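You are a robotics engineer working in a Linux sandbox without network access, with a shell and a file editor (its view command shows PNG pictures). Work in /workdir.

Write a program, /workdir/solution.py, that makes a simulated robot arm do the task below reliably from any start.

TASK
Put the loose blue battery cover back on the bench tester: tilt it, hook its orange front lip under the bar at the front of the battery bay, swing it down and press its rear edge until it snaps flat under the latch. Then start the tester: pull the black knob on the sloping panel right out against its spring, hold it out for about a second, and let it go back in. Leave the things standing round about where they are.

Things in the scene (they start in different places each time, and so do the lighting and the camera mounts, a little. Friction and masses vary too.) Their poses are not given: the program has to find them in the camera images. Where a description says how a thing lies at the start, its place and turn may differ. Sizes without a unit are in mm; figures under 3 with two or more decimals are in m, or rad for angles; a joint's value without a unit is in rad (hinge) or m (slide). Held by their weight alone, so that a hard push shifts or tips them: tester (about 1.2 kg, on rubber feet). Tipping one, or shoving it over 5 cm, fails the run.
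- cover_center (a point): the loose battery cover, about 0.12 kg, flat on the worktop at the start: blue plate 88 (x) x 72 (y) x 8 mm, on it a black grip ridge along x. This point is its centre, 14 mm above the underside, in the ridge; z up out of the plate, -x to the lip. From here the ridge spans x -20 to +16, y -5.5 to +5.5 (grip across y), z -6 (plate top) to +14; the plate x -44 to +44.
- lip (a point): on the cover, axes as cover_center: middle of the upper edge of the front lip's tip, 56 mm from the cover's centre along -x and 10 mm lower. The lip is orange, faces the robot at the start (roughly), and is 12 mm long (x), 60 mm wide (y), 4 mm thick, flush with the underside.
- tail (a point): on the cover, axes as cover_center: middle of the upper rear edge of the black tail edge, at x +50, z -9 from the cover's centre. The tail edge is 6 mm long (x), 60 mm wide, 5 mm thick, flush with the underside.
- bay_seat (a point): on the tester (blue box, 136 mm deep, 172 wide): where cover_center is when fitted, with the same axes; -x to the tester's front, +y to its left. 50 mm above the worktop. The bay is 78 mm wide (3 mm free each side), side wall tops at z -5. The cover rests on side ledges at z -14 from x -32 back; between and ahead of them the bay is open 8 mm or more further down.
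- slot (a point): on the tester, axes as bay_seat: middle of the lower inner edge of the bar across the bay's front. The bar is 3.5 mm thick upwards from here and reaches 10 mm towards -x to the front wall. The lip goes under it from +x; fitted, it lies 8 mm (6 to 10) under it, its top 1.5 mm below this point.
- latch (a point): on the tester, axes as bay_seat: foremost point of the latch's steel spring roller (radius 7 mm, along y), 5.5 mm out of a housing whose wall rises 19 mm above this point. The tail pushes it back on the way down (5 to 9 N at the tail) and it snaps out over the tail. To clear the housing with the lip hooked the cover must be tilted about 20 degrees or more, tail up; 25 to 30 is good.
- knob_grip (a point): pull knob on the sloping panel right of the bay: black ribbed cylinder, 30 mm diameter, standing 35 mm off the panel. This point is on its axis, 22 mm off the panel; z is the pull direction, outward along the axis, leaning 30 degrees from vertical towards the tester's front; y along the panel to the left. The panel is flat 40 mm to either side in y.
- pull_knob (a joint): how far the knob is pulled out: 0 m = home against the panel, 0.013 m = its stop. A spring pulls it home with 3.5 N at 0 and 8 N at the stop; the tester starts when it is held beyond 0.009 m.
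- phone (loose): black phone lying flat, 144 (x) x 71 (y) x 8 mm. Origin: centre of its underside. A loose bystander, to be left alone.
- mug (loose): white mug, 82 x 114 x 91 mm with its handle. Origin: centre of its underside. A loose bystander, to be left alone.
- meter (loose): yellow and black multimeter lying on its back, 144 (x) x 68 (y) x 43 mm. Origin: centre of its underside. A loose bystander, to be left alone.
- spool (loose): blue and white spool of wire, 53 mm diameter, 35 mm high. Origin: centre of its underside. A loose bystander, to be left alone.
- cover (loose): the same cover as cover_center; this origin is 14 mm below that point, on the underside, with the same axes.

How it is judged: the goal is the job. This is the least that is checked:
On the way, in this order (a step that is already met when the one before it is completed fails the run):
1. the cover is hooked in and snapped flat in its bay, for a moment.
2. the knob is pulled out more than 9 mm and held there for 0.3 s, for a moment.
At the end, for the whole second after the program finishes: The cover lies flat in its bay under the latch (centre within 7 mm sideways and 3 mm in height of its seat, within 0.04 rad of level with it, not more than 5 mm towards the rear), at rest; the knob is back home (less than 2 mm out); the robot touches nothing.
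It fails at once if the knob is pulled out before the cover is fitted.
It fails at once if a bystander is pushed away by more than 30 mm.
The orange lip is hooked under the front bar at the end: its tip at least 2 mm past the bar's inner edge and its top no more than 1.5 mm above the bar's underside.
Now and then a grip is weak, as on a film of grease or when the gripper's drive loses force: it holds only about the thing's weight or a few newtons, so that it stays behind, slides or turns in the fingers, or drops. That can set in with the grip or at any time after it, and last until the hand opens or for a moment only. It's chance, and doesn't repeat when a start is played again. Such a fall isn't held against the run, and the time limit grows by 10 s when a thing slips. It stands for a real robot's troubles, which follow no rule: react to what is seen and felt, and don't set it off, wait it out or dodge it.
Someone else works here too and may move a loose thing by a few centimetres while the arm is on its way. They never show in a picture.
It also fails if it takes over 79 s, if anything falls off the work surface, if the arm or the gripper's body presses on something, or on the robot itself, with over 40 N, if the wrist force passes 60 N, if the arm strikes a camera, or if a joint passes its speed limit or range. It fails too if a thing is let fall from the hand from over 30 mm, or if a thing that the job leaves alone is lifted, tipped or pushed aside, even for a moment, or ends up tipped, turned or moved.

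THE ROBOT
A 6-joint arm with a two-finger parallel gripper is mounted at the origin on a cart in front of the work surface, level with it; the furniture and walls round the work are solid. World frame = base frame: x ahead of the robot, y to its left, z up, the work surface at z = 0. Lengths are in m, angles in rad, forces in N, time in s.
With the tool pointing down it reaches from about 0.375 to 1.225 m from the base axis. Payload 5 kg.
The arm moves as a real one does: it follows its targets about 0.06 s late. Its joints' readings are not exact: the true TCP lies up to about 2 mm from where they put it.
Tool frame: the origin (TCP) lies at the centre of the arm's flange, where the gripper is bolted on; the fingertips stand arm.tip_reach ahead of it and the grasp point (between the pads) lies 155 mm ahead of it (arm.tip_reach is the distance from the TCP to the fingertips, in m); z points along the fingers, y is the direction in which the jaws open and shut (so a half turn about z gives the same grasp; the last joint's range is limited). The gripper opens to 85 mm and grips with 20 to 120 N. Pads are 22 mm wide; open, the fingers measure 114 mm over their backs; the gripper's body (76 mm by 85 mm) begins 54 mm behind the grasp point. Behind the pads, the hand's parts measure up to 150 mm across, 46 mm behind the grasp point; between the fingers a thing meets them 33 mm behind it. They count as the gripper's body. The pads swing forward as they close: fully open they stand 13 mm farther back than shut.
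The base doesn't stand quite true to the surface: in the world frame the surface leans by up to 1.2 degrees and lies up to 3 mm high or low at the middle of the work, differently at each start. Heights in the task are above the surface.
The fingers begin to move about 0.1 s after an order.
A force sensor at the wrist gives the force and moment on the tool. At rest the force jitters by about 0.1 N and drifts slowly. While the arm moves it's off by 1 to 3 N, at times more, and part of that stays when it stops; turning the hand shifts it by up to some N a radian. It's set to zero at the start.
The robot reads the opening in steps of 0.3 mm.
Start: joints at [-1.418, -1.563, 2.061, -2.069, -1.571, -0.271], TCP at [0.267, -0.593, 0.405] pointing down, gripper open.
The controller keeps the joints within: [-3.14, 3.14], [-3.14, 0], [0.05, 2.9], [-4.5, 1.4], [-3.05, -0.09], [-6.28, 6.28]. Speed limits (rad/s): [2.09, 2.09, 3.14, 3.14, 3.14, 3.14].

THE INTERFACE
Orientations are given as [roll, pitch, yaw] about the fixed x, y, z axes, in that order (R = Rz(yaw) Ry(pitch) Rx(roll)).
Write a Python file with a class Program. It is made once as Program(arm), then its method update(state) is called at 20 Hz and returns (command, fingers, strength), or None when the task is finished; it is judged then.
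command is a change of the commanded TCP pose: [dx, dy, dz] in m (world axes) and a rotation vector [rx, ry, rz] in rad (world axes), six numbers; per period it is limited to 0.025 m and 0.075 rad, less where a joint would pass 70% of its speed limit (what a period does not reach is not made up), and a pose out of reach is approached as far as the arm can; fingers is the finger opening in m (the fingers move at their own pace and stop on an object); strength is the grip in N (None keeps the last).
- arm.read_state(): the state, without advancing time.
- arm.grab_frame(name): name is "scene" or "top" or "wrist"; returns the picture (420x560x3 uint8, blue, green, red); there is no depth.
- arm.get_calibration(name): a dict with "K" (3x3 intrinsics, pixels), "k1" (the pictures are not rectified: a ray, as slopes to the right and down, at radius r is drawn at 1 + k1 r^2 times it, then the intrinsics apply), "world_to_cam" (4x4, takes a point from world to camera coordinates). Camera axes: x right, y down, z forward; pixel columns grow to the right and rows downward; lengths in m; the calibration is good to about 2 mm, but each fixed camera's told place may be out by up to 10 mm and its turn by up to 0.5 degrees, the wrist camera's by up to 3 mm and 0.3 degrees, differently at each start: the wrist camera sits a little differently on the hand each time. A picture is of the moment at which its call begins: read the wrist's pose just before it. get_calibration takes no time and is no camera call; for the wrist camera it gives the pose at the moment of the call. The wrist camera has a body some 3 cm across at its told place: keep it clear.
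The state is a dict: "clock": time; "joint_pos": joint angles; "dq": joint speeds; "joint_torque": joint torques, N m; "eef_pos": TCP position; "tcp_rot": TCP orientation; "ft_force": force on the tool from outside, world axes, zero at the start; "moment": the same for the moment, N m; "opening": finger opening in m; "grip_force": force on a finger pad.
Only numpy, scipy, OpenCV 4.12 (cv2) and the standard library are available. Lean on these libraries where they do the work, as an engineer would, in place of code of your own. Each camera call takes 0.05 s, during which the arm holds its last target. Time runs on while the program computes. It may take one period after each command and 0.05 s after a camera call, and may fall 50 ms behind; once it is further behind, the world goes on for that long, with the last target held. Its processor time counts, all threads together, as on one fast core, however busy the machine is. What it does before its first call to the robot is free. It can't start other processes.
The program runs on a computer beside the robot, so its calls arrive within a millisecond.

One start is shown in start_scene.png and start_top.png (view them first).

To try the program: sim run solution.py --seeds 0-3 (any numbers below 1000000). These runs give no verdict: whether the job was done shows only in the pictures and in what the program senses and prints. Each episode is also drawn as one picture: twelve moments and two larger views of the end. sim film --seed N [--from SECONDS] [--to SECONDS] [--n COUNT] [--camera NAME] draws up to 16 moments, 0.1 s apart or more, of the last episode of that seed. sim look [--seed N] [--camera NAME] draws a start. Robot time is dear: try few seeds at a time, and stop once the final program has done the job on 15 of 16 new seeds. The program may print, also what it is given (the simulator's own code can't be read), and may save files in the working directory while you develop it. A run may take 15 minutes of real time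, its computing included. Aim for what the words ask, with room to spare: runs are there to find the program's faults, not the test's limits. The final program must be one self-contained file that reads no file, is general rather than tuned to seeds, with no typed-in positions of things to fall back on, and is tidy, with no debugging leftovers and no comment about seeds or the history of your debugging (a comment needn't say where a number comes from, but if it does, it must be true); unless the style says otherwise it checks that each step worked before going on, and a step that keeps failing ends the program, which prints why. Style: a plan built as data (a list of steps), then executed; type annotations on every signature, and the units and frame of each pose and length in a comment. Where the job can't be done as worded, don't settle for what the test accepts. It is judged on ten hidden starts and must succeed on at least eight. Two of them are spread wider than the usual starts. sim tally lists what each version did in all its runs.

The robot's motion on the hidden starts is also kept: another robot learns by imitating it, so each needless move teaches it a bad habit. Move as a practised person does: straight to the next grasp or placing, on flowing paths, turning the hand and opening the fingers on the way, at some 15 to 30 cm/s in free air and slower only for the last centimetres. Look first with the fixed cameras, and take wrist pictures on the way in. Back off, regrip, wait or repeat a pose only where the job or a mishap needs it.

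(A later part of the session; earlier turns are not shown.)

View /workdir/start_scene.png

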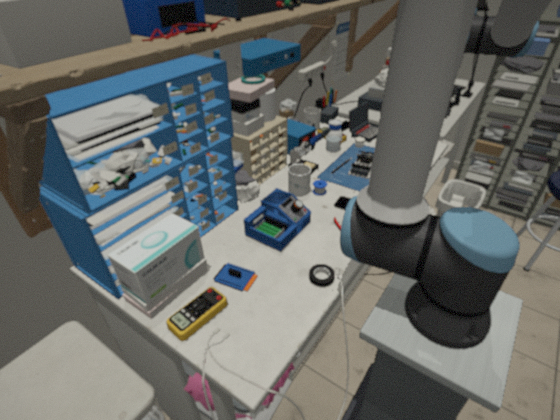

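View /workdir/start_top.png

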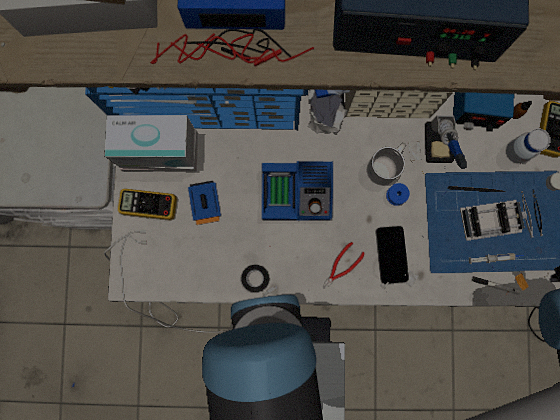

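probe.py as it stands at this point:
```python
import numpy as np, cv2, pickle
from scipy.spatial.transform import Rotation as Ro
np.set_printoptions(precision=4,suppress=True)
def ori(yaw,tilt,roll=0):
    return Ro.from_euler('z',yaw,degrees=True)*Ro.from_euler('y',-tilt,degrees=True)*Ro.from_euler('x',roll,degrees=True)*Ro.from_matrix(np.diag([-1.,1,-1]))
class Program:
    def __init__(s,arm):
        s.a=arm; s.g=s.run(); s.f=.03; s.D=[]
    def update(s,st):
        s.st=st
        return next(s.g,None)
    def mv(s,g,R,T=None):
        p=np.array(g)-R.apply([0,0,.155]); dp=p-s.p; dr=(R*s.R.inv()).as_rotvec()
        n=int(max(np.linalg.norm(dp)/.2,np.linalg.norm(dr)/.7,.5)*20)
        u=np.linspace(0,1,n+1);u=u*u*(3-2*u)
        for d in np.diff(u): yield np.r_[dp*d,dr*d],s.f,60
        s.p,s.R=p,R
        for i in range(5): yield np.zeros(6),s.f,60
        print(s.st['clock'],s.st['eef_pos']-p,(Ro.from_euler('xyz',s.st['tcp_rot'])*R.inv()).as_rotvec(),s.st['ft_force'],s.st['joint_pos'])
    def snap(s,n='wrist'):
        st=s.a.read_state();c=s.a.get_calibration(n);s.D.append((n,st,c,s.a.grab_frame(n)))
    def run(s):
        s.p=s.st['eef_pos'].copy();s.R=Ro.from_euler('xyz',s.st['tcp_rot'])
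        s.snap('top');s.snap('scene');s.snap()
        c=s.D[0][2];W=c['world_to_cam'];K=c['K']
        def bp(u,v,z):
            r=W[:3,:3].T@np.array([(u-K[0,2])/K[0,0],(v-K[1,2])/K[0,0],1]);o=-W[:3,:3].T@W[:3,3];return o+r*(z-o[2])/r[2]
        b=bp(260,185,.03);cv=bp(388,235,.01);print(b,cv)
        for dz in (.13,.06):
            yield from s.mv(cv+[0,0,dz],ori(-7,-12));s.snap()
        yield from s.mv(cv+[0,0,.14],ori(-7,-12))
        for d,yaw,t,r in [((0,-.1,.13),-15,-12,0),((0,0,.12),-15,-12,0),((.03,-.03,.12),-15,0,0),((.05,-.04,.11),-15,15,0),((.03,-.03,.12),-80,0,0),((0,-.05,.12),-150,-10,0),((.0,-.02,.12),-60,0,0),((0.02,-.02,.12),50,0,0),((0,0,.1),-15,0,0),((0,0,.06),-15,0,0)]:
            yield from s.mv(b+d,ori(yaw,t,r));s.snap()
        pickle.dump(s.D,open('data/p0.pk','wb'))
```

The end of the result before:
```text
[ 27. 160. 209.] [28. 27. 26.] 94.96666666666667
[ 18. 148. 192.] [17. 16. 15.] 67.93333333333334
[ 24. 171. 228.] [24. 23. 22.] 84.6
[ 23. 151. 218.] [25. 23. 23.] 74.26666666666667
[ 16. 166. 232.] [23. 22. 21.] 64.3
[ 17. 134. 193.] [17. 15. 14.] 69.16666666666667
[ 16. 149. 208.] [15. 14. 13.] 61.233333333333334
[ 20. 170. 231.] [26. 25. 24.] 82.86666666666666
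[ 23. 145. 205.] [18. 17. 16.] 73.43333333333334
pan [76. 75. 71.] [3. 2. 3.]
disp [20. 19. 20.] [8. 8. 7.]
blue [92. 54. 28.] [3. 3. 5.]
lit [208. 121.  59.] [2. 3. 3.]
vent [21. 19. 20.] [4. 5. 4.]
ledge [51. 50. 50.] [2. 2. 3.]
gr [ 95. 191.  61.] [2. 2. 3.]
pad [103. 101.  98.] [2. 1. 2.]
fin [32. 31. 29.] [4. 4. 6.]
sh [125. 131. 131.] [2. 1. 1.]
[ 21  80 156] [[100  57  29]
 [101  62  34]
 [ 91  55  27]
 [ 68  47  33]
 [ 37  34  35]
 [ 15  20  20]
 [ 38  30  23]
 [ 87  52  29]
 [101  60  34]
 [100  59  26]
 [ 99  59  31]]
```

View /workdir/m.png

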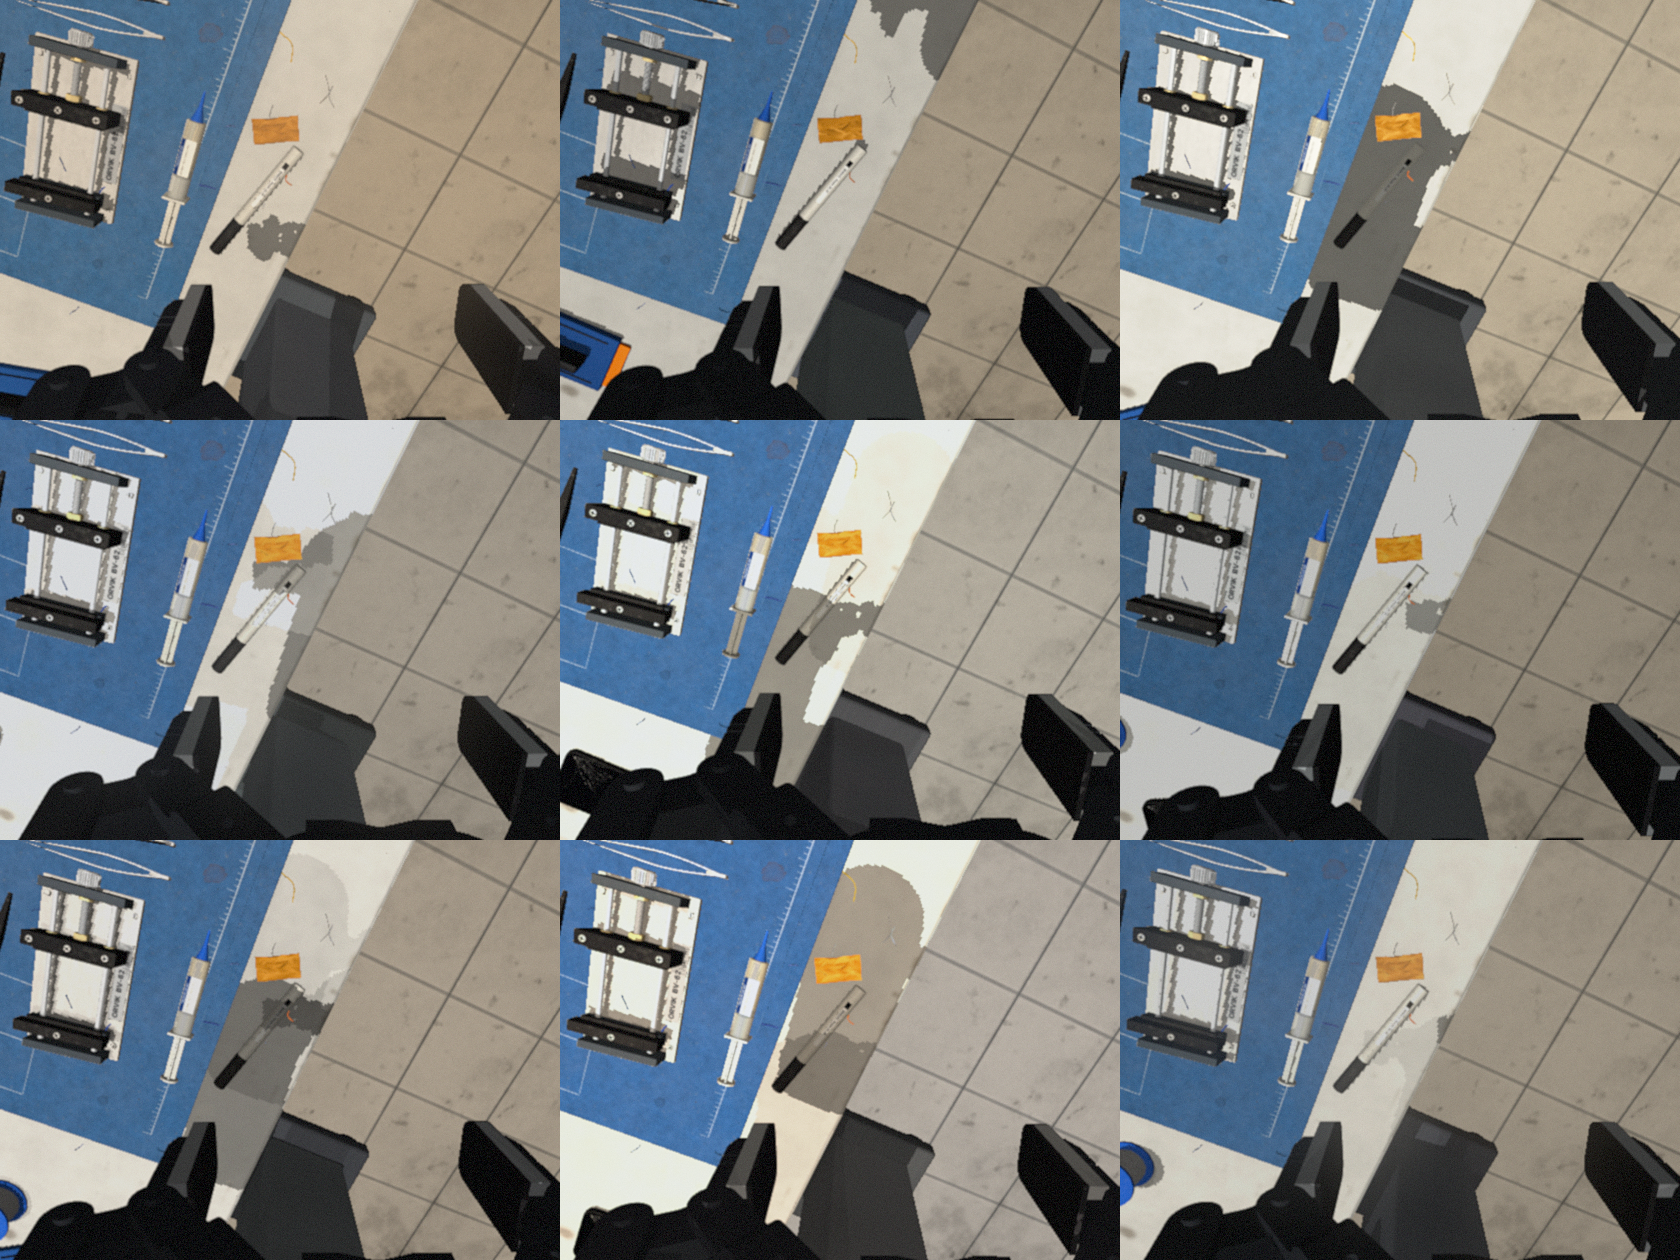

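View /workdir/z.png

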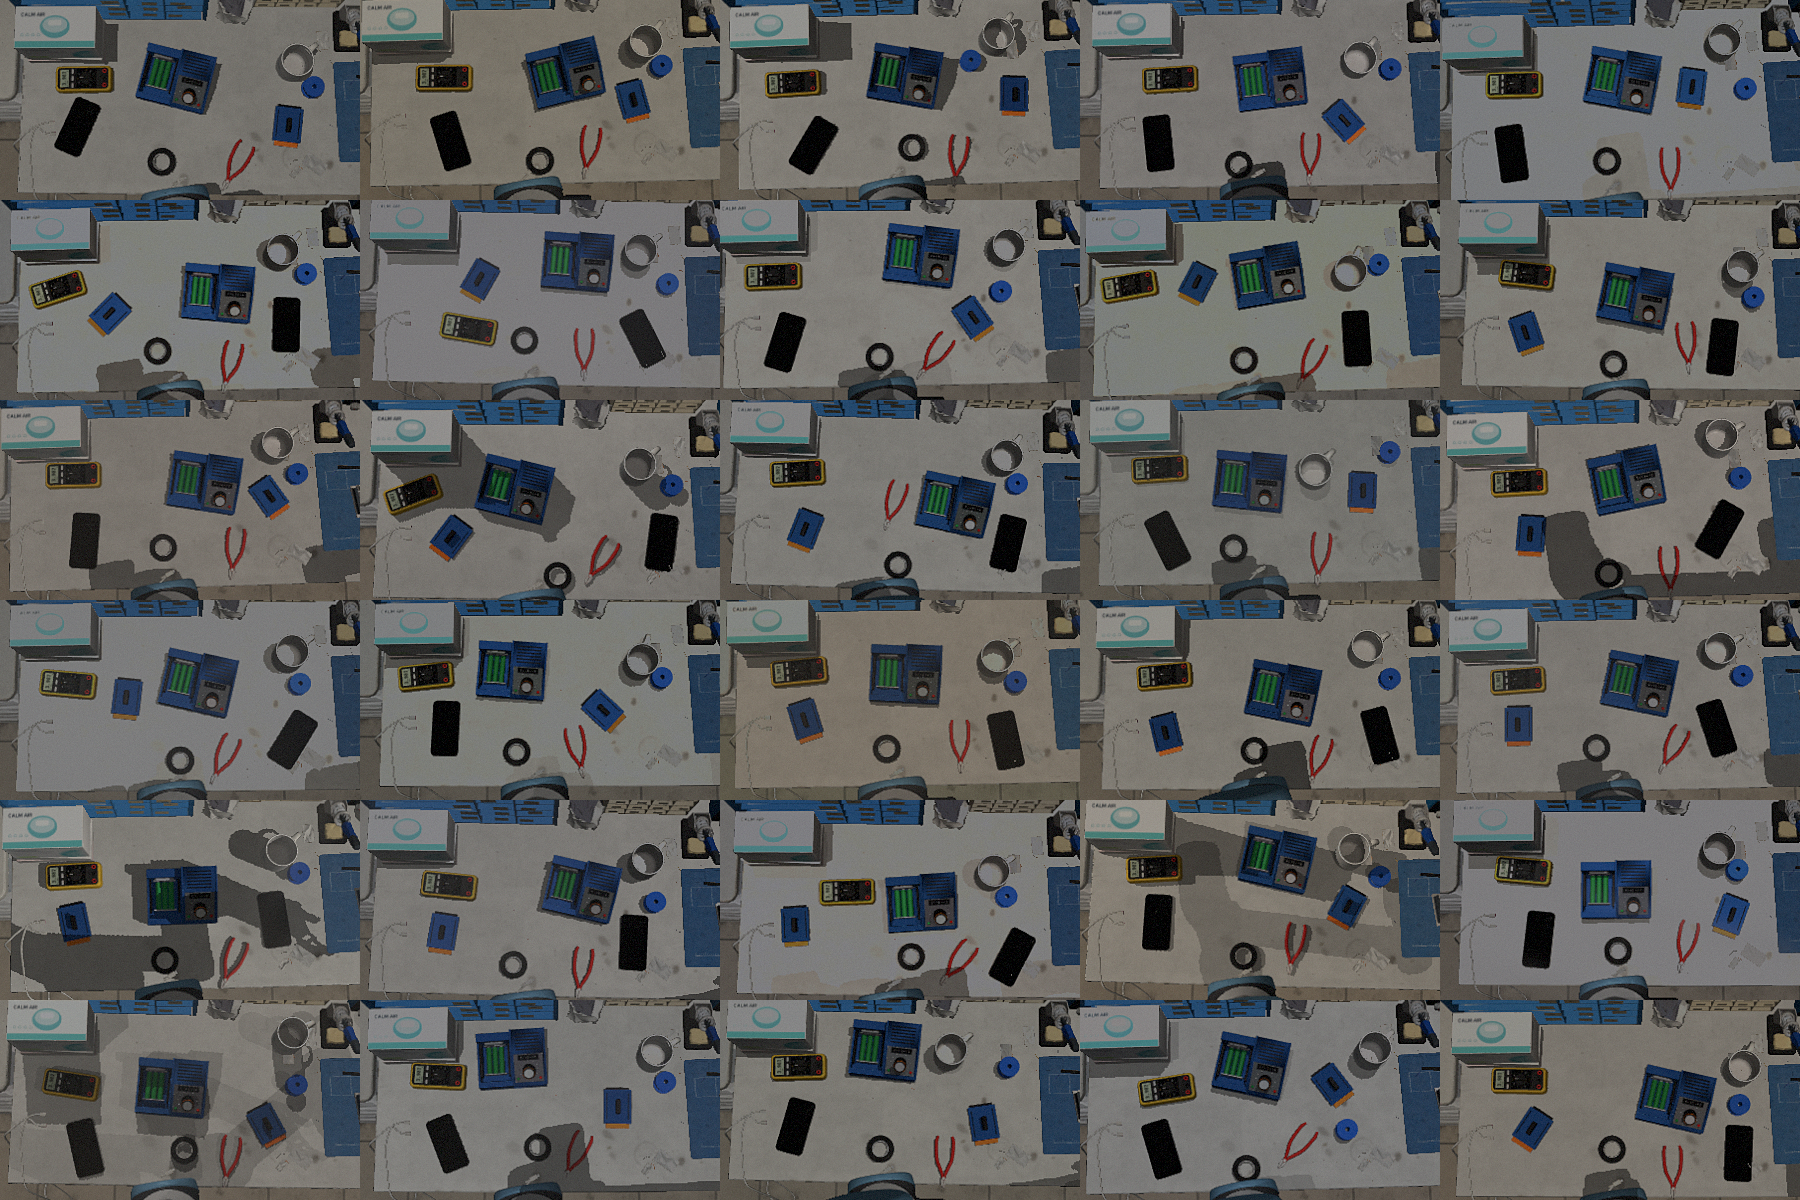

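```bash
cd /workdir; python3 - <<'E'
import pickle,numpy as np
D=pickle.load(open('data/p0.pk','rb'))
def plane(c,a,b):
    K=c['K'];r=[np.r_[(np.array(p)-K[:2,2])/K[0,0],1] for p in (a,b)];return np.cross(*r)@c['world_to_cam'][:3]
P1=plane(D[0][2],(100,89),(450,89))
for sc in [((0,84),(280,24)),((0,52),(260,4))]:
    P2=plane(D[1][2],*sc)
    for y in (0.3,0): print(np.linalg.solve([P1[[0,2]],P2[[0,2]]],[-P1[3]-y*P1[1],-P2[3]-y*P2[1]]))
E
cat > solution.py <<'E'
"""Fit the battery cover on the bench tester, then pull the tester's start knob.

Units: m, rad, N, s, except that the shapes of the parts are listed in mm.
A pose is a 4x4 matrix; each one's comment names the frame it is given in.
Frames:
  world   the robot's base frame.
  hand    the tool frame, moved out to the fingertips.
  cover   origin cover_center; -x to the lip, z up out of the plate.
  bay     origin bay_seat, on the tester; equal to the cover frame when fitted.
  knob    origin where the knob's axis meets the panel; z is the pull direction.
"""
from __future__ import annotations

import itertools
from collections import Counter
from dataclasses import dataclass, field
from typing import Any, Callable, Iterator, Sequence

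import cv2
import numpy as np
from scipy.ndimage import gaussian_filter1d
from scipy.optimize import least_squares
from scipy.spatial.transform import Rotation

Array = np.ndarray
Vector = Sequence[float]
Ticks = Iterator[None]  # an action: yields once for each control period

MM = 1e-3
DEG = np.pi / 180
PERIOD = 0.05  # s


# ---------------------------------------------------------------- poses

def pose(x: float = 0.0, y: float = 0.0, z: float = 0.0,
         tilt: float = 0.0, yaw: float = 0.0, roll: float = 0.0) -> Array:
    """Pose from a place (m) and angles (rad); a positive tilt raises the +x end."""
    return rigid(Rotation.from_euler("xyz", [roll, -tilt, yaw]), (x, y, z))


def rigid(turn: Rotation, place: Vector) -> Array:
    """Pose from a rotation and a place (m)."""
    result = np.eye(4)
    result[:3, :3], result[:3, 3] = turn.as_matrix(), place
    return result


def inverse(frame: Array) -> Array:
    return np.linalg.inv(frame)


def apply(frame: Array, points: Array) -> Array:
    """Points (m) given in a frame, expressed in that frame's parent."""
    return points @ frame[:3, :3].T + frame[:3, 3]


def raised(frame: Array, rise: float) -> Array:
    """A world pose moved up by rise (m)."""
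    return pose(z=rise) @ frame


def angles(frame: Array) -> tuple[float, float, float]:
    """Tilt, yaw and roll (rad), as pose() takes them."""
    roll, pitch, yaw = Rotation.from_matrix(frame[:3, :3]).as_euler("xyz")
    return -pitch, yaw, roll


def distance(a: Array, b: Array) -> float:
    """Distance (m) between the origins of two poses."""
    return float(np.linalg.norm(a[:3, 3] - b[:3, 3]))


def turn_between(a: Array, b: Array) -> Array:
    """Rotation vector (rad, parent axes) that turns pose a into pose b."""
    return Rotation.from_matrix(b[:3, :3] @ a[:3, :3].T).as_rotvec()


# ---------------------------------------------------------------- the job's geometry

SEAT_HEIGHT = 0.050    # m, bay origin above the worktop
COVER_HEIGHT = 0.014   # m, cover origin above its underside
PLATE_TOP = -0.006     # m, z in the cover frame
BAR_EDGE = -0.048      # m, x of the bar's inner edge in the bay frame
WALL_TOP = -0.005      # m, z of the bar's and side walls' tops in the bay frame
LIP = pose(-0.056, 0, -0.010)                        # upper edge of the lip's tip, cover frame
KNOB = pose(-0.0252, -0.087, 0.0137, tilt=30 * DEG)  # knob frame, in the bay frame
KNOB_TRAVEL = 0.013    # m

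# Fingers down, wrist camera towards -x, where it sees the lip and the bar.
DOWN = np.diag([-1.0, 1.0, -1.0, 1.0])
# The hand leans outwards at the grasp and less than the knob does at the pull,
# which keeps the elbow from folding up to its limit.
RIDGE_GRIP = pose(-0.003, 0, PLATE_TOP + 0.004, tilt=-9 * DEG) @ DOWN  # hand, cover frame
KNOB_GRIP = pose(0, 0, 0.010, tilt=-12 * DEG) @ DOWN                   # hand, knob frame
PRESS_X = 0.031        # m, fingertips along the cover frame's x, just ahead of the rear edge

# The cover's poses in the bay frame on the way in, each placed by its lip.
HOVER = pose(-0.041, 0, 0.020, tilt=26 * DEG) @ inverse(LIP)
ENTRY = pose(-0.0435, 0, -0.012, tilt=26 * DEG) @ inverse(LIP)
HOOKED = pose(-0.054, 0, -0.0145, tilt=26 * DEG) @ inverse(LIP)
ON_LATCH = pose(-0.0555, 0, -0.0135, tilt=10.5 * DEG) @ inverse(LIP)

CLEAR_OF_ALL = 0.120   # m above the worktop: clears the knob and the mug
CLEAR_OF_BAY = 0.085   # m above the worktop: clears the latch housing and low things
LOOK_HEIGHT = 0.130    # m, fingertips above the worktop for a wide wrist picture
MIN_RADIUS = 0.43      # m from the base axis, for the fingertips on long moves

# Finger openings (m) and grip forces (N).
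RIDGE_OPEN, RIDGE_FREE, RIDGE_HELD = 0.034, 0.019, (0.008, 0.015)
KNOB_OPEN, KNOB_HELD = 0.048, (0.026, 0.036)
COVER_GRIP_FORCE, KNOB_GRIP_FORCE = 60.0, 40.0

# Speeds (m/s, rad/s) and forces (N).
FAST, NEAR, FINE, TURN_RATE = 0.27, 0.15, 0.05, 1.0
BUMP_FORCE, SEAT_FORCE, PULL_FORCE, PULL_LIMIT = 14.0, 17.0, 6.0, 9.5


class Fault(Exception):
    """A step did not work; the message says why."""


# ---------------------------------------------------------------- how the parts look

HIDDEN, BLUE, GREEN, ORANGE, GREY = 0, 1, 2, 4, 8  # colour labels; GREY runs from black to white


@dataclass(frozen=True)
class Contrast:
    """The labels on the two sides of an edge, and the BGR mix that rises outwards across it."""
    inner: int
    outer: int
    mix: Vector
    stripe: bool = False  # the middle of a thin dark line rather than a step


BLUE_ON_LIGHT = Contrast(BLUE, GREY, (0, 0, 1))
BLUE_ON_ORANGE = Contrast(BLUE, ORANGE, (-0.5, 0, 0.5))
ORANGE_ON_ANY = Contrast(ORANGE, GREY | BLUE | GREEN, (0.5, 0, -0.5))
BLACK_ON_LIGHT = Contrast(GREY, GREY, (0, 1, 0))
BLACK_ON_BLUE = Contrast(GREY, BLUE, (1, 0, 0))
BLACK_ON_ANY = Contrast(GREY, GREY | BLUE, (1, 0, 0))
LINE_ON_BLUE = Contrast(BLUE, BLUE, (1, 0, 0), stripe=True)

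X, Y, Z = np.eye(3)


@dataclass(frozen=True)
class Edge:
    """A straight edge (mm, part frame), seen when one face is turned to the camera and one away."""
    start: Vector
    end: Vector
    outward: Vector
    contrast: Contrast
    facing: Vector = (0, 0, 0)
    averted: Vector = (0, 0, 0)


def outline(start: Vector, end: Vector, face_a: Array, face_b: Array, contrast: Contrast) -> list[Edge]:
    """The edge (mm) between two faces, for the views in which it is part of the silhouette."""
    return [Edge(start, end, face_a + face_b, contrast, seen, unseen)
            for seen, unseen in ((face_a, face_b), (face_b, face_a))]


def border(corners: Sequence[Vector], contrast: Contrast, sign: float = 1.0) -> list[Edge]:
    """The sides of a printed rectangle (mm); with sign -1 the contrast runs inwards."""
    points = np.array(corners, float)
    return [Edge(a, b, sign * ((a + b) / 2 - points.mean(0)), contrast)
            for a, b in zip(points, np.roll(points, 1, 0))]


def patch(label: int, x: Vector, y: Vector, z: Vector, count: tuple[int, int]) -> Array:
    """Rows of x, y, z (mm) and label that cover a rectangle; z runs along with x."""
    return np.array([(px, py, pz, label)
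                     for px, pz in zip(np.linspace(*x, count[0]), np.linspace(*z, count[0]))
                     for py in np.linspace(*y, count[1])])


def box(x: Vector, y: Vector, z: Vector) -> Array:
    """Corners (m) of a box whose ranges are given in mm."""
    return np.array(list(itertools.product(x, y, z))) * MM


class Model:
    """A part's look, in m and in its own frame: colour spots to search with, edge points to fit."""

    def __init__(self, edges: Sequence[Edge], patches: Sequence[Array] = ()) -> None:
        spots = np.vstack([np.empty((0, 4)), *patches])
        self.spots, self.spot_labels = spots[:, :3] * MM, spots[:, 3].astype(np.uint8)
        owners, points = [], []
        for edge in edges:
            count = max(2, round(np.linalg.norm(np.subtract(edge.end, edge.start)) / 3))
            points += list(np.linspace(edge.start, edge.end, 2 * count + 1)[1::2])
            owners += [edge] * count
        self.points = np.array(points) * MM
        along = np.array([np.subtract(e.end, e.start) for e in owners], float)
        outward = np.array([e.outward for e in owners], float)
        self.along, self.outward = (v / np.linalg.norm(v, axis=1, keepdims=True) for v in (along, outward))
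        self.facing = np.array([e.facing for e in owners], float)
        self.averted = np.array([e.averted for e in owners], float)
        self.inner = np.array([e.contrast.inner for e in owners], np.uint8)
        self.outer = np.array([e.contrast.outer for e in owners], np.uint8)
        self.mix = np.array([e.contrast.mix for e in owners], np.float32)
        self.stripe = np.array([e.contrast.stripe for e in owners])


def cover_model() -> Model:
    """The cover, in mm in the cover frame."""
    edges = [Edge((-44, -29, -10), (-44, 29, -10), -X, BLUE_ON_ORANGE, facing=-X),
             Edge((-44, -29, -6), (-44, 29, -6), -X, BLUE_ON_ORANGE, averted=-X),
             Edge((44, -28, -6), (44, 28, -6), -X, BLACK_ON_BLUE, averted=X),
             Edge((-20, -3, -6), (-20, 3, -6), -X, BLACK_ON_BLUE, facing=-X)]
    edges += outline((50, -28, -9), (50, 28, -9), X, Z, BLACK_ON_ANY)
    for lip_z, plate_z, face in ((-10, -6, Z), (-14, -14, -Z)):
        edges += outline((-56, -29, lip_z), (-56, 29, lip_z), -X, face, ORANGE_ON_ANY)
        for side in (-1, 1):
            edges += outline((-55, 30 * side, lip_z), (-46, 30 * side, lip_z), side * Y, face, ORANGE_ON_ANY)
            edges += outline((-41, 36 * side, plate_z), (41, 36 * side, plate_z), side * Y, face, BLUE_ON_LIGHT)
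    edges += [Edge((-32, y, -5.8), (32, y, -5.8), Y, LINE_ON_BLUE) for y in (-28.4, 28.4)]
    patches = [patch(ORANGE, (-53, -47), (-26, 26), (-10, -10), (2, 10)),
               patch(BLUE, (-39, -28), (-23, 23), (-6, -6), (2, 6)),
               patch(BLUE, (-20, 39), (-22, -13), (-6, -6), (5, 2)),
               patch(BLUE, (-20, 39), (13, 22), (-6, -6), (5, 2)),
               patch(BLUE, (-40, 40), (-33, 33), (-6, -6), (6, 2)),
               patch(GREY, (-15, 11), (-2, 2), (8, 8), (6, 2)),
               patch(GREY, (47, 47), (-24, 24), (-9, -9), (1, 5))]
    return Model(edges, patches)


def tester_model() -> Model:
    """The tester, in mm in the bay frame."""
    edges = border([(-54.8, -123, -2.8), (-54.8, -51, -2.8), (9.4, -51, 34.5), (9.4, -123, 34.5)],
                   BLUE_ON_LIGHT, sign=-1)
    edges += border([(-4.7, -113, 27), (-4.7, -61, 27), (6.9, -61, 33.7), (6.9, -113, 33.7)], BLACK_ON_LIGHT)
    edges += [Edge((x, -114, 34.4), (x, -60, 34.4), X, LINE_ON_BLUE) for x in (21.3, 61.7)]
    edges += outline((-62, -38, -5), (-62, 41, -5), -X, Z, BLUE_ON_LIGHT)
    edges += outline((-62, -124, -47), (-62, 40, -47), -X, -Z, BLUE_ON_LIGHT)
    edges += outline((-60, 43.3, -5), (48, 43.3, -5), Y, Z, BLUE_ON_LIGHT)
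    edges += outline((55, 43.2, 16.6), (72, 43.2, 16.6), Y, Z, BLUE_ON_LIGHT)
    edges += outline((74, -34, 16.6), (74, 41, 16.6), X, Z, BLUE_ON_LIGHT)
    edges += outline((74, -124, 34.3), (74, -52, 34.3), X, Z, BLUE_ON_LIGHT)
    patches = [patch(GREEN, (-18, 40), (-16, 16), (-25, -25), (6, 3)),
               patch(BLUE, (-59, -51), (-38, 40), (-5, -5), (2, 6)),
               patch(BLUE, (57, 71), (-36, 40), (17, 17), (2, 6)),
               patch(BLUE, (15, 69), (-124, -50), (34, 34), (2, 7)),
               patch(BLUE, (-52, 8), (-127, -47), (-1, 33), (6, 2)),
               patch(GREY, (-51, 6), (-119, -55), (-0.5, 32.5), (5, 4)),
               patch(GREY, (-58, 48), (48, 48), (-5, -5), (8, 1)),
               patch(GREY, (-68, -68), (-124, 38), (-47, -47), (1, 8)),
               patch(GREY, (80, 80), (-124, -54), (34, 34), (1, 5))]
    return Model(edges, patches)


def pads_model(opening: float) -> Model:
    """The pads' grey side faces when wide open (opening in m), in mm in the hand frame."""
    tip, edges = -15.0, []
    for side in (-1, 1):
        inner, outer = side * (opening / MM / 2 + 1.7), side * (opening / MM / 2 + 6.8)
        edges += [Edge((11, inner, tip - 2), (11, inner, tip - 30), side * Y, BLACK_ON_LIGHT),
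                  Edge((11, outer, tip - 14), (11, outer, tip - 30), -side * Y, BLACK_ON_LIGHT)]
        edges += [Edge((11, inner, tip), (11, outer, tip), Z, BLACK_ON_ANY)] * 3
    return Model(edges)


COVER, TESTER = cover_model(), tester_model()
LIP_MIDDLE = np.array([-0.050, 0, -0.010])    # m, cover frame
CELLS_MIDDLE = np.array([0.0115, 0, -0.026])  # m, bay frame
COVER_BULK = box((-58, 52), (-38, 38), (-15, -5))  # cover frame

# How far a fit may stray from its guess: x, y, z (m), then about x, y, z (rad), in the part's frame.
ON_WORKTOP = np.array([0.02, 0.02, 0.006, 1 * DEG, 1 * DEG, 10 * DEG])
IN_FINGERS = np.array([0.01, 0.003, 0.01, 1 * DEG, 10 * DEG, 1 * DEG])
ANYHOW = np.array([0.02, 0.02, 0.02, 15 * DEG, 15 * DEG, 15 * DEG])
MOUNT_PLAY = np.array([0.005, 0.005, 0.005, 1e-5, 1e-5, 1e-5])


# ---------------------------------------------------------------- vision

class View:
    """One picture with its camera model and a colour label for each pixel."""

    def __init__(self, picture: Array, calibration: dict[str, Any], world_to_cam: Array) -> None:
        self.focal, self.centre = np.diag(calibration["K"])[:2], calibration["K"][:2, 2]  # pixels
        self.k1, self.world_to_cam = calibration["k1"], world_to_cam
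        self.picture = picture.astype(np.float32)
        b, g, r = cv2.split(cv2.GaussianBlur(self.picture, (3, 3), 0.7))
        total = b + g + r + 30
        self.labels = np.full(b.shape, GREY, np.uint8)
        self.labels[(b - r > 0.16 * total) & (b > g)] = BLUE
        self.labels[(g - b > 0.10 * total) & (g - r > 0.13 * total)] = GREEN
        self.labels[(r - b > 0.20 * total) & (r - g > 0.09 * total) & (g - b > 0.05 * total)] = ORANGE
        self.labels[[0, -1]] = self.labels[:, [0, -1]] = HIDDEN

    def pixels(self, in_camera: Array) -> Array:
        """Column and row of points given in the camera frame (m)."""
        slopes = in_camera[..., :2] / np.maximum(in_camera[..., 2:], 0.01)
        radius2 = np.minimum(slopes[..., :1] ** 2 + slopes[..., 1:] ** 2, 1.0)
        return slopes * (1 + self.k1 * radius2) * self.focal + self.centre

    def project(self, frame: Array, points: Array) -> Array:
        """Column and row of points (m) of a part whose world pose is frame."""
        return self.pixels(apply(self.world_to_cam @ frame, points))

    def point_at(self, pixel: Array, height: float) -> Array:
        """World point (m) seen at a pixel, given its world z (m)."""
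        slopes = cv2.undistortPoints(((pixel - self.centre) / self.focal)[None, None],
                                     np.eye(3), np.array([self.k1, 0, 0, 0]))[0, 0]
        camera = inverse(self.world_to_cam)
        ray = camera[:3, :3] @ np.append(slopes, 1)
        return camera[:3, 3] + ray * (height - camera[2, 3]) / ray[2]

    def labels_at(self, pixels: Array) -> Array:
        rows, columns = self.labels.shape
        return self.labels[np.clip(pixels[..., 1] + 0.5, 0, rows - 1).astype(int),
                           np.clip(pixels[..., 0] + 0.5, 0, columns - 1).astype(int)]

    def hide(self, frame: Array, corners: Array) -> None:
        """Ignore what lies behind a convex body (corners in m, in the world pose frame)."""
        hull = cv2.convexHull(self.project(frame, corners).round().astype(np.int32))
        cv2.fillConvexPoly(self.labels, hull, HIDDEN)

    def blobs(self, label: int, min_area: int, gap: int = 3) -> Array:
        """Centres of the largest blobs of a colour, joined across gaps (all in pixels)."""
        mask = cv2.morphologyEx((self.labels == label).astype(np.uint8), cv2.MORPH_CLOSE, np.ones((gap, gap)))
        _, _, stats, centres = cv2.connectedComponentsWithStats(mask)
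        areas = stats[1:, cv2.CC_STAT_AREA]
        order = np.argsort(-areas)[:12]
        return centres[1:][order[areas[order] >= min_area]]

    def scores(self, model: Model, guesses: Array) -> Array:
        """For each world pose, the share of the model's spots in sight that show their colour."""
        to_camera = (self.world_to_cam @ guesses)[:, :3]
        spots = np.column_stack([model.spots, np.ones(len(model.spots))])
        labels = self.labels_at(self.pixels((to_camera @ spots.T).transpose(0, 2, 1)))
        in_sight = np.maximum((labels != HIDDEN).sum(1), 0.4 * len(spots))
        return (labels == model.spot_labels).sum(1) / in_sight

    def best(self, model: Model, guesses: Array) -> tuple[Array, float]:
        """The best of some world poses, and its score."""
        scores = self.scores(model, guesses)
        return guesses[scores.argmax()], float(scores.max())

    def match_edges(self, model: Model, frame: Array, reach: int) -> tuple[Array, Array, Array]:
        """Seek each edge point within reach pixels: the points found (m), their pixels and normals."""
        sight = inverse(self.world_to_cam @ frame)[:3, 3] - model.points
        shown = ((sight * model.facing).sum(1) >= 0) & ((sight * model.averted).sum(1) <= 0)
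        points = model.points[shown]
        at = self.project(frame, points)
        normals = (self.project(frame, points + MM * model.along[shown]) - at)[:, ::-1] * (1, -1)
        outward = self.project(frame, points + MM * model.outward[shown]) - at
        normals *= (np.sign((normals * outward).sum(1)) / np.linalg.norm(normals, axis=1))[:, None]

        margin = 7
        steps = np.arange(-reach - margin, reach + margin + 1)
        grid = (at[:, None] + steps[:, None] * normals[:, None]).astype(np.float32)
        colours = cv2.remap(self.picture, grid, None, cv2.INTER_LINEAR, borderMode=cv2.BORDER_REPLICATE)
        profile = (colours * model.mix[shown, None]).sum(2)
        stripe = model.stripe[shown, None]
        response = np.where(stripe, 4 * gaussian_filter1d(profile, 2.0, order=2),
                            gaussian_filter1d(profile, 1.0, order=1))
        labels = self.labels_at(grid)
        inside, outside = (np.where(stripe, np.roll(labels, 6 * way, 1), np.roll(labels, 2 * way, 1))
                           for way in (1, -1))
        before, after = np.roll(response, 1, 1), np.roll(response, -1, 1)
        valid = ((inside & model.inner[shown, None] > 0) & (outside & model.outer[shown, None] > 0)
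                 & (response > 5) & (response >= before) & (response > after) & (np.abs(steps) <= reach))
        pick = np.where(valid, np.abs(steps) - np.log1p(np.abs(response)), np.inf).argmin(1)
        rows = np.flatnonzero(valid.any(1))
        low, peak, high = (values[rows, pick[rows]] for values in (before, response, after))
        shift = steps[pick[rows]] + 0.5 * (low - high) / (low - 2 * peak + high)
        return points[rows], at[rows] + shift[:, None] * normals[rows], normals[rows]


def fit(views: Sequence[View], model: Model, guess: Array, play: Array) -> tuple[Array, int]:
    """Refine a world pose on the edges in the views; also returns how many edge points agree."""
    def moved(change: Array) -> Array:
        return guess @ rigid(Rotation.from_rotvec(change[3:] * play[3:]), change[:3] * play[:3])

    def misses(change: Array) -> Array:
        frame = moved(change)
        return np.concatenate([((view.project(frame, points) - found) * normals).sum(1)
                               for view, (points, found, normals) in zip(views, matches)] + [change])

    change = np.zeros(6)
    for reach in (14, 8, 4, 3):
        matches = [view.match_edges(model, moved(change), reach) for view in views]
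        change = least_squares(misses, change, loss="cauchy", f_scale=reach / 3, max_nfev=5).x
    return moved(change), int((np.abs(misses(change)[:-6]) < 1.0).sum())


def placings(anchor: Array, places: Array, turns: Rotation) -> Array:
    """World poses that put a part's anchor point (m) at each place (m, world), with each turn."""
    matrices = turns.as_matrix().reshape(-1, 3, 3)
    poses = np.tile(np.eye(4), (len(places), len(matrices), 1, 1))
    poses[..., :3, :3] = matrices
    poses[..., :3, 3] = np.reshape(places, (-1, 1, 3)) - matrices @ anchor
    return poses.reshape(-1, 4, 4)


def turns_of(yaws: Vector, leans: Vector = (0.0,)) -> Rotation:
    """Each yaw with each lean about x and about y (rad)."""
    return Rotation.from_euler("xyz", list(itertools.product(leans, leans, yaws)))


def search_flat(view: View, model: Model, label: int, anchor: Array, height: float) -> Array | None:
    """World pose of a level part whose origin is at world z = height (m), from a blob at its anchor."""
    places = np.array([view.point_at(pixel, height + anchor[2]) for pixel in view.blobs(label, 25)])
    if not len(places):
        return None
    found, score = view.best(model, placings(anchor, places, turns_of(np.arange(0, 360, 3) * DEG)))
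    return found if score > 0.72 else None


def search_tester(view: View, guess: Array) -> Array:
    """World pose of the bay within 4 cm of a guess, on a grid of 2 mm."""
    for span, count, twist in ((0.040, 15, (0.0,)), (0.006, 7, np.linspace(-6, 6, 7) * DEG)):
        offsets = np.linspace(-span, span, count)
        places = guess[:3, 3] + np.array(list(itertools.product(offsets, offsets, (0,))))
        guess, _ = view.best(TESTER, placings(np.zeros(3), places, turns_of(angles(guess)[1] + np.array(twist))))
    return guess


def search_fallen_cover(view: View, guesses: Sequence[Array]) -> Array | None:
    """World pose of a cover lying at any height and lean; guesses are further world poses to try."""
    guesses = list(guesses)
    turns = turns_of(np.arange(0, 360, 10) * DEG, np.arange(-30, 31, 15) * DEG)
    for pixel in view.blobs(ORANGE, 60)[:3]:
        for height in np.arange(0.004, 0.11, 0.015):
            guess, score = view.best(COVER, placings(LIP_MIDDLE, view.point_at(pixel, height)[None], turns))
            if score > 0.75:
                guesses.append(guess)
    fits = [fit([view], COVER, fit([view], COVER, guess, ANYHOW)[0], ANYHOW) for guess in guesses]
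    fits = [(found, support) for found, support in fits
            if support >= 25 and view.scores(COVER, found[None])[0] > 0.65]
    return max(fits, key=lambda result: result[1])[0] if fits else None


# ---------------------------------------------------------------- motion

@dataclass
class Stroke:
    """One straight move of the hand that speeds up, cruises and slows down."""
    shift: Array     # m, world axes
    turn: Array      # rotation vector, rad, world axes
    ramp: float      # s spent speeding up, and again slowing down
    duration: float  # s
    age: float = 0.0

    def share(self) -> float:
        """The part of the move that is done, 0 to 1."""
        def run(time: float) -> float:
            phase = min(max(time, 0.0) / self.ramp, 1.0)
            return self.ramp * (phase ** 3 - phase ** 4 / 2) + max(time - self.ramp, 0.0)
        cruise = self.duration - self.ramp
        return (run(self.age) - run(self.age - cruise)) / cruise


@dataclass
class Path:
    """The hand's commanded world pose as a sum of strokes; where they overlap, corners are rounded."""
    origin: Array
    strokes: list[Stroke] = field(default_factory=list)

    def at(self, finished: bool = False) -> Array:
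        """The world pose now, or once all strokes are finished."""
        place, turn = self.origin[:3, 3], Rotation.from_matrix(self.origin[:3, :3])
        for stroke in self.strokes:
            share = 1.0 if finished else stroke.share()
            place, turn = place + share * stroke.shift, Rotation.from_rotvec(share * stroke.turn) * turn
        return rigid(turn, place)

    def add(self, goal: Array, speed: float, ramp: float, turn_rate: float = TURN_RATE) -> None:
        """Start a stroke to a world pose, at up to speed (m/s) and turn_rate (rad/s); ramp in s."""
        start = self.at(finished=True)
        shift, turn = goal[:3, 3] - start[:3, 3], turn_between(start, goal)
        cruise = max(np.linalg.norm(shift) / speed, np.linalg.norm(turn) / turn_rate, ramp)
        self.strokes.append(Stroke(shift, turn, ramp, cruise + ramp))

    def remaining(self) -> float:
        """Time (s) until the hand's command comes to rest."""
        return max([0.0] + [stroke.duration - stroke.age for stroke in self.strokes])

    def advance(self) -> None:
        for stroke in self.strokes:
            stroke.age += PERIOD
        if not self.remaining():
            self.halt()

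    def halt(self) -> None:
        self.origin, self.strokes = self.at(), []


class Robot:
    """The arm, its gripper and its cameras."""

    def __init__(self, arm: Any) -> None:
        self.arm = arm
        self.to_hand = pose(z=arm.tip_reach)  # hand, tool frame
        self.state = arm.read_state()
        self.path = Path(self.hand())
        self.sent = self.hand() @ inverse(self.to_hand)  # commanded TCP, world frame
        self.fingers, self.strength = self.opening(), COVER_GRIP_FORCE
        self.mount_error = np.eye(4)  # where the hand seems to be to the wrist camera, hand frame
        self.holding: tuple[float, float] | None = None  # openings (m) that mean the grip holds

    def hand(self) -> Array:
        """The hand's measured world pose."""
        return rigid(Rotation.from_euler("xyz", self.state["tcp_rot"]), self.state["eef_pos"]) @ self.to_hand

    def opening(self) -> float:
        return float(self.state["opening"])

    def force(self) -> Array:
        """Force on the hand (N, world axes); only its changes are meaningful."""
        return np.array(self.state["ft_force"])

    def command(self) -> tuple[Array, float, float]:
        """This period's order to the arm."""
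        self.path.advance()
        target = self.path.at() @ inverse(self.to_hand)
        change = np.concatenate([target[:3, 3] - self.sent[:3, 3], turn_between(self.sent, target)])
        self.sent = target
        return change, self.fingers, self.strength

    def fixed_view(self, name: str) -> View:
        calibration = self.arm.get_calibration(name)
        return View(self.arm.grab_frame(name), calibration, calibration["world_to_cam"])

    def wrist_view(self, hide_fingers: bool = True) -> tuple[View, Array]:
        """A wrist picture and the hand's world pose at that moment."""
        self.state = self.arm.read_state()
        hand, calibration = self.hand(), self.arm.get_calibration("wrist")
        world_to_cam = calibration["world_to_cam"] @ hand @ self.mount_error @ inverse(hand)
        view = View(self.arm.grab_frame("wrist"), calibration, world_to_cam)
        half = self.opening() / MM / 2
        for side in (-1, 1) if hide_fingers else ():
            view.hide(hand, box((-12, 12), (side * (half - 1), side * (half + 15)), (-55, 0)))
            view.hide(hand, np.vstack([box((-18, 18), (side * (half - 2), side * (half + 27)), (-50, -44)),
                                       box((-20, 20), (0, side * 70), (-100, -90))]))
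        return view, hand

    def tick(self) -> Ticks:
        """Let one period pass, watching the grip."""
        yield
        if self.holding and not self.holding[0] < self.opening() < self.holding[1]:
            raise Fault("the grip was lost")

    def wait(self, seconds: float) -> Ticks:
        for _ in range(round(seconds / PERIOD)):
            yield from self.tick()

    def follow(self, overlap: float = 0.0, until: Callable[[], bool] | None = None) -> Ticks:
        """Run the path until overlap (s) of it is left, or stop it when until() is true."""
        while self.path.remaining() > overlap + 1e-6:
            yield from self.tick()
            if until and until():
                self.path.halt()

    def move(self, goal: Array, speed: float, ramp: float = 0.3, overlap: float = 0.0,
             guard: Callable[[], bool] | None = None, turn_rate: float = TURN_RATE) -> Ticks:
        """Move the hand to a world pose at speed (m/s), returning overlap (s) before it arrives."""
        self.path.add(goal, speed, ramp, turn_rate)
        yield from self.follow(overlap, guard)

    def bump_guard(self, message: str) -> Callable[[], bool]:
        """A guard that raises a Fault once the force has changed by BUMP_FORCE from now."""
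        zero = self.force()

        def guard() -> bool:
            if np.linalg.norm(self.force() - zero) > BUMP_FORCE:
                raise Fault(message)
            return False
        return guard

    def grip(self, held: tuple[float, float], strength: float) -> Ticks:
        """Close with strength (N) on a thing whose width lies in held (m)."""
        self.fingers, self.strength = 0.0, strength
        yield from self.wait(0.15)
        for _ in range(30):
            before = self.opening()
            yield from self.tick()
            if before - self.opening() < 0.0005 and self.state["grip_force"] > 0:
                break
        if not held[0] < self.opening() < held[1]:
            raise Fault(f"the fingers closed to {self.opening() / MM:.0f} mm")
        self.holding = held

    def release(self, opening: float) -> Ticks:
        """Open to opening (m), returning as soon as the pads are well clear."""
        self.holding, self.fingers = None, opening
        clear = min(self.opening() + 0.005, opening - 0.002)
        for _ in range(20):
            if self.opening() >= clear:
                return
            yield from self.tick()


# ---------------------------------------------------------------- the job

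class Job:
    """The steps of the job, and what is known about the parts."""

    def __init__(self, robot: Robot) -> None:
        self.robot = robot
        self.cover = np.eye(4)  # world frame: where it last lay
        self.bay = np.eye(4)    # world frame
        self.in_hand = inverse(RIDGE_GRIP)  # the held cover, hand frame
        self.spare_place = np.eye(4)  # world frame: where the cover last lay on the worktop
        self.bay_seen_close = False

    # -- looking

    def on_worktop(self, cover: Array) -> bool:
        """Whether a world pose of the cover lies flat on the worktop."""
        return cover[2, 3] < COVER_HEIGHT + 0.014 and cover[2, 2] > np.cos(5 * DEG)

    def lip_in_bay(self, cover: Array) -> Array | None:
        """The lip's tip (m, bay frame) if it is down inside the bay, for a world pose of the cover."""
        local = inverse(self.bay) @ cover
        tip = (local @ LIP)[:3, 3]
        inside = -0.064 < tip[0] < -0.025 and abs(tip[1]) < 0.012 and -0.035 < tip[2] < WALL_TOP - 0.001
        return tip if inside and abs(angles(local)[1]) < 12 * DEG else None

    def is_hooked(self, cover: Array) -> bool:
        """Whether a world pose of the cover has its lip under the bar and is ready to be pressed."""
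        tip, local = self.lip_in_bay(cover), inverse(self.bay) @ cover
        tilt, _, roll = angles(local)
        return (tip is not None and tip[0] < BAR_EDGE - 0.003 and abs(local[1, 3]) < 0.0045
                and tilt < 17 * DEG and abs(roll) < 6 * DEG)

    def is_seated(self, cover: Array) -> bool:
        """Whether a world pose of the cover is hooked in and flat in the bay."""
        local = inverse(self.bay) @ cover
        return self.is_hooked(cover) and abs(angles(local)[0]) < 3.5 * DEG and abs(local[2, 3]) < 0.003

    def see_loose_cover(self) -> None:
        """Update the cover's pose from a wrist picture; it may have been moved."""
        view, _ = self.robot.wrist_view()
        guess, play = self.cover, ANYHOW
        if self.on_worktop(self.cover):
            found = search_flat(view, COVER, ORANGE, LIP_MIDDLE, self.cover[2, 3])
            guess, play = self.cover if found is None else found, ON_WORKTOP
        cover, support = fit([view], COVER, guess, play)
        if support < 25:
            raise Fault("the cover is not where it was")
        self.cover = cover

    def see_bay(self, view: View) -> None:
        """Update the bay's pose from a wrist picture."""
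        bay, support = fit([view], TESTER, self.bay, ON_WORKTOP) if self.bay_seen_close else (self.bay, 0)
        if support < 50:
            bay, support = fit([view], TESTER, search_tester(view, self.bay), ON_WORKTOP)
        if support < 50:
            raise Fault("the tester is not where it was")
        self.bay, self.bay_seen_close = bay, True

    def see_held_cover_and_bay(self) -> None:
        """Measure the cover in the hand and the bay in one picture, so that camera errors cancel."""
        view, hand = self.robot.wrist_view()
        guess = hand @ self.in_hand
        if view.scores(COVER, guess[None])[0] < 0.85:
            slips = itertools.product(np.arange(-12, 13, 4) * MM, np.arange(-15, 4, 3) * MM, np.arange(-24, 25, 8) * DEG)
            guess, _ = view.best(COVER, guess @ np.array([pose(x, 0, z, tilt) for x, z, tilt in slips]))
        cover, support = fit([view], COVER, guess, IN_FINGERS)
        if support < 25:
            raise Fault("the cover cannot be made out in the hand")
        self.in_hand = inverse(hand) @ cover
        slip = RIDGE_GRIP @ self.in_hand
        if abs(angles(slip)[0]) > 14 * DEG or slip[2, 3] < -0.010:
            raise Fault("the cover has slipped in the fingers")
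        view.hide(cover, COVER_BULK)
        self.see_bay(view)

    def see_cover_in_bay(self, expected: Array) -> None:
        """Update the bay's pose and that of the cover, which is expected at a pose in the bay frame."""
        view, _ = self.robot.wrist_view()
        labels = view.labels.copy()
        view.hide(self.bay @ expected, COVER_BULK)
        self.see_bay(view)
        view.labels = labels
        if (view.labels_at(view.project(self.bay, BAR_SPOTS)) == ORANGE).mean() > 0.2:
            raise Fault("the lip lies on top of the bar")
        view.hide(self.bay, BAR_BULK)
        self.cover, support = fit([view], COVER, self.bay @ expected, ANYHOW)
        if support < 20:
            raise Fault("the cover cannot be made out in the bay")

    # -- moving

    def holding_at(self, cover: Array) -> Array:
        """The hand's world pose that puts the held cover at a world pose."""
        return cover @ inverse(self.in_hand)

    def travel(self, goal: Array) -> Ticks:
        """Cross free air to a world pose, bending round the base; returns while still slowing down."""
        start = self.robot.path.at(finished=True)
        middle = rigid(Rotation.from_rotvec(turn_between(start, goal) / 2) * Rotation.from_matrix(start[:3, :3]),
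                       (start[:3, 3] + goal[:3, 3]) / 2)
        radius = np.linalg.norm(middle[:2, 3])
        if radius < MIN_RADIUS and distance(start, goal) > 0.5:
            middle[:2, 3] *= MIN_RADIUS / radius
            yield from self.robot.move(middle, FAST, ramp=0.45, overlap=0.45)
        yield from self.robot.move(goal, FAST, ramp=0.45, overlap=0.4)

    def lift_cover(self, destination: Array) -> Ticks:
        """Lift the held cover high enough to cross to a world pose, unhooking it first if need be."""
        robot = self.robot
        cover = robot.path.at(finished=True) @ self.in_hand
        tip = self.lip_in_bay(cover)
        if tip is not None:
            guard = robot.bump_guard("the cover is stuck in the bay")
            for waypoint in (HOOKED, ENTRY) if tip[0] < BAR_EDGE + 0.002 else ():
                cover = self.bay @ waypoint
                yield from robot.move(self.holding_at(cover), FINE, overlap=0.1, guard=guard, turn_rate=0.4)
        ends = [(inverse(self.bay) @ end)[:3, 3] for end in (cover, destination)]
        over_bay = all(np.linalg.norm(end[:2]) < 0.03 for end in ends)
        on_left = all(-0.02 < end[1] < 0.17 for end in ends)
        clear = SEAT_HEIGHT + 0.020 if over_bay else CLEAR_OF_BAY if on_left else CLEAR_OF_ALL
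        rise = clear - apply(cover, COVER_BULK)[:, 2].min()
        if rise > 0.005:
            yield from robot.move(raised(self.holding_at(cover), rise), FAST, overlap=0.25)

    def cross_with_cover(self, destination: Array) -> Ticks:
        """Carry the cover, its lowest point kept level, to above a world pose."""
        cover = self.robot.path.at(finished=True) @ self.in_hand
        lowest = [apply(end, COVER_BULK)[:, 2].min() for end in (cover, destination)]
        yield from self.travel(self.holding_at(raised(destination, max(lowest[0] - lowest[1], 0.0))))

    # -- the steps

    def survey(self) -> Ticks:
        """Find both parts from above, and the wrist camera's true place from the pads it sees."""
        robot = self.robot
        view = robot.fixed_view("top")
        bay = search_flat(view, TESTER, GREEN, CELLS_MIDDLE, SEAT_HEIGHT)
        cover = search_flat(view, COVER, ORANGE, LIP_MIDDLE, COVER_HEIGHT)
        if bay is None or cover is None:
            raise Fault(f"the top camera does not show the {'tester' if bay is None else 'cover'}")
        self.bay, self.cover = bay, cover
        view, hand = robot.wrist_view(hide_fingers=False)
        seen, support = fit([view], pads_model(robot.opening()), hand, MOUNT_PLAY)
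        if support >= 20:
            robot.mount_error = inverse(hand) @ seen
        yield from robot.tick()

    def pick(self) -> Ticks:
        """Grip the cover by its ridge, looking at it on the way in."""
        robot = self.robot
        robot.fingers = RIDGE_OPEN
        above = self.cover @ pose(z=0.04) @ RIDGE_GRIP
        yield from self.travel(raised(above, max(CLEAR_OF_ALL - above[2, 3], 0.0)))
        self.see_loose_cover()
        for _ in range(4):
            aimed = self.cover
            yield from robot.move(aimed @ pose(z=0.035) @ RIDGE_GRIP, NEAR, overlap=0.2)
            self.see_loose_cover()
            if distance(aimed, self.cover) < 0.008:
                break
        else:
            raise Fault("the cover does not stay put")
        yield from robot.move(self.cover @ RIDGE_GRIP, 0.08, guard=robot.bump_guard("the fingers hit the cover"))
        yield from robot.grip(RIDGE_HELD, COVER_GRIP_FORCE)
        self.in_hand = inverse(RIDGE_GRIP)
        if self.on_worktop(self.cover):
            self.spare_place = self.cover

    def carry(self) -> Ticks:
        """Bring the cover, tilted, to just above the bay."""
        yield from self.lift_cover(self.bay @ HOVER)
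        yield from self.cross_with_cover(self.bay @ HOVER)
        yield from self.robot.follow(overlap=0.25)
        self.see_held_cover_and_bay()
        yield from self.robot.move(self.holding_at(self.bay @ HOVER), NEAR, overlap=0.15)
        self.see_held_cover_and_bay()

    def hook(self) -> Ticks:
        """Dip the lip into the bay, slide it under the bar and swing the tail down to the latch."""
        robot = self.robot
        guard = robot.bump_guard("the cover caught on the tester")
        yield from robot.move(self.holding_at(self.bay @ ENTRY), 0.07, 0.25, overlap=0.15, guard=guard)
        yield from robot.move(self.holding_at(self.bay @ HOOKED), FINE, 0.25, overlap=0.2, guard=guard)
        yield from robot.move(self.holding_at(self.bay @ ON_LATCH), FINE, guard=guard, turn_rate=0.45)
        yield from robot.release(RIDGE_FREE)
        self.see_cover_in_bay(ON_LATCH)
        if not self.is_hooked(self.cover):
            raise Fault("the lip is not hooked under the bar")

    def press(self) -> Ticks:
        """Press the cover's rear edge with the fingertips until it lies on its ledges."""
        robot = self.robot
        robot.fingers = RIDGE_FREE
        spot = apply(inverse(self.bay) @ self.cover, np.array([PRESS_X + 0.011, 0, PLATE_TOP]))

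        def fingertips(z: float) -> Array:
            return self.bay @ pose(PRESS_X, spot[1], z) @ DOWN

        above = fingertips(spot[2] + 0.005)
        if distance(robot.hand(), above) > 0.06:
            yield from self.travel(raised(above, 0.04))
        yield from robot.move(above, 0.10, 0.25, overlap=0.1)
        zero = robot.force()

        def pressed_home() -> bool:
            return (robot.force() - zero)[2] > SEAT_FORCE

        yield from robot.move(fingertips(PLATE_TOP + 0.002), 0.035, 0.2, overlap=0.2, guard=pressed_home)
        if not pressed_home():
            yield from robot.move(fingertips(PLATE_TOP - 0.005), 0.010, 0.2, guard=pressed_home)
        depth = (inverse(self.bay) @ robot.hand())[2, 3]
        if not pressed_home() or depth > PLATE_TOP + 0.004:
            raise Fault("the cover did not snap down")
        yield from robot.move(self.bay @ pose(0.005, 0, 0.070, tilt=5 * DEG) @ DOWN, 0.2, overlap=0.25)
        self.see_cover_in_bay(np.eye(4))
        if not self.is_seated(self.cover):
            raise Fault("the cover does not lie flat in its bay")

    def grip_knob(self) -> Ticks:
        """Come down the knob's axis and grip it."""
        robot = self.robot
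        robot.fingers = KNOB_OPEN
        yield from robot.move(self.bay @ KNOB @ pose(z=0.048) @ KNOB_GRIP, 0.22, 0.35, overlap=0.25)
        yield from robot.move(self.bay @ KNOB @ KNOB_GRIP, 0.10, guard=robot.bump_guard("the fingers hit the knob"))
        yield from robot.grip(KNOB_HELD, KNOB_GRIP_FORCE)

    def pull_knob(self) -> Ticks:
        """Pull the knob out to its stop, hold it there for a second and ease it home."""
        robot = self.robot
        home, axis, zero = robot.path.at(), (self.bay @ KNOB)[:3, 2], self.free_force

        def pull() -> float:
            return float((zero - robot.force()) @ axis)

        yield from robot.move(pose(*(KNOB_TRAVEL + 0.001) * axis) @ home, 0.025, 0.2, guard=lambda: pull() > PULL_LIMIT)
        for _ in range(round(1.0 / PERIOD)):
            yield from robot.tick()
            travel = (robot.hand()[:3, 3] - home[:3, 3]) @ axis
            if pull() < PULL_FORCE or travel < 0.010:
                raise Fault(f"the knob is not out ({pull():.1f} N after {travel / MM:.0f} mm)")
        yield from robot.move(pose(*0.001 * axis) @ home, FINE, 0.2, overlap=0.1)

    def leave(self) -> Ticks:
        """Let go of the knob and draw the hand clear of it."""
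        yield from self.robot.release(KNOB_OPEN)
        yield from self.robot.move(self.bay @ KNOB @ pose(z=0.065) @ KNOB_GRIP, NEAR)
E
```

```text
[0.61450784 0.53804377]
[0.62049496 0.51865967]
[0.5981724  0.58279056]
[0.60114561 0.5716623 ]
```

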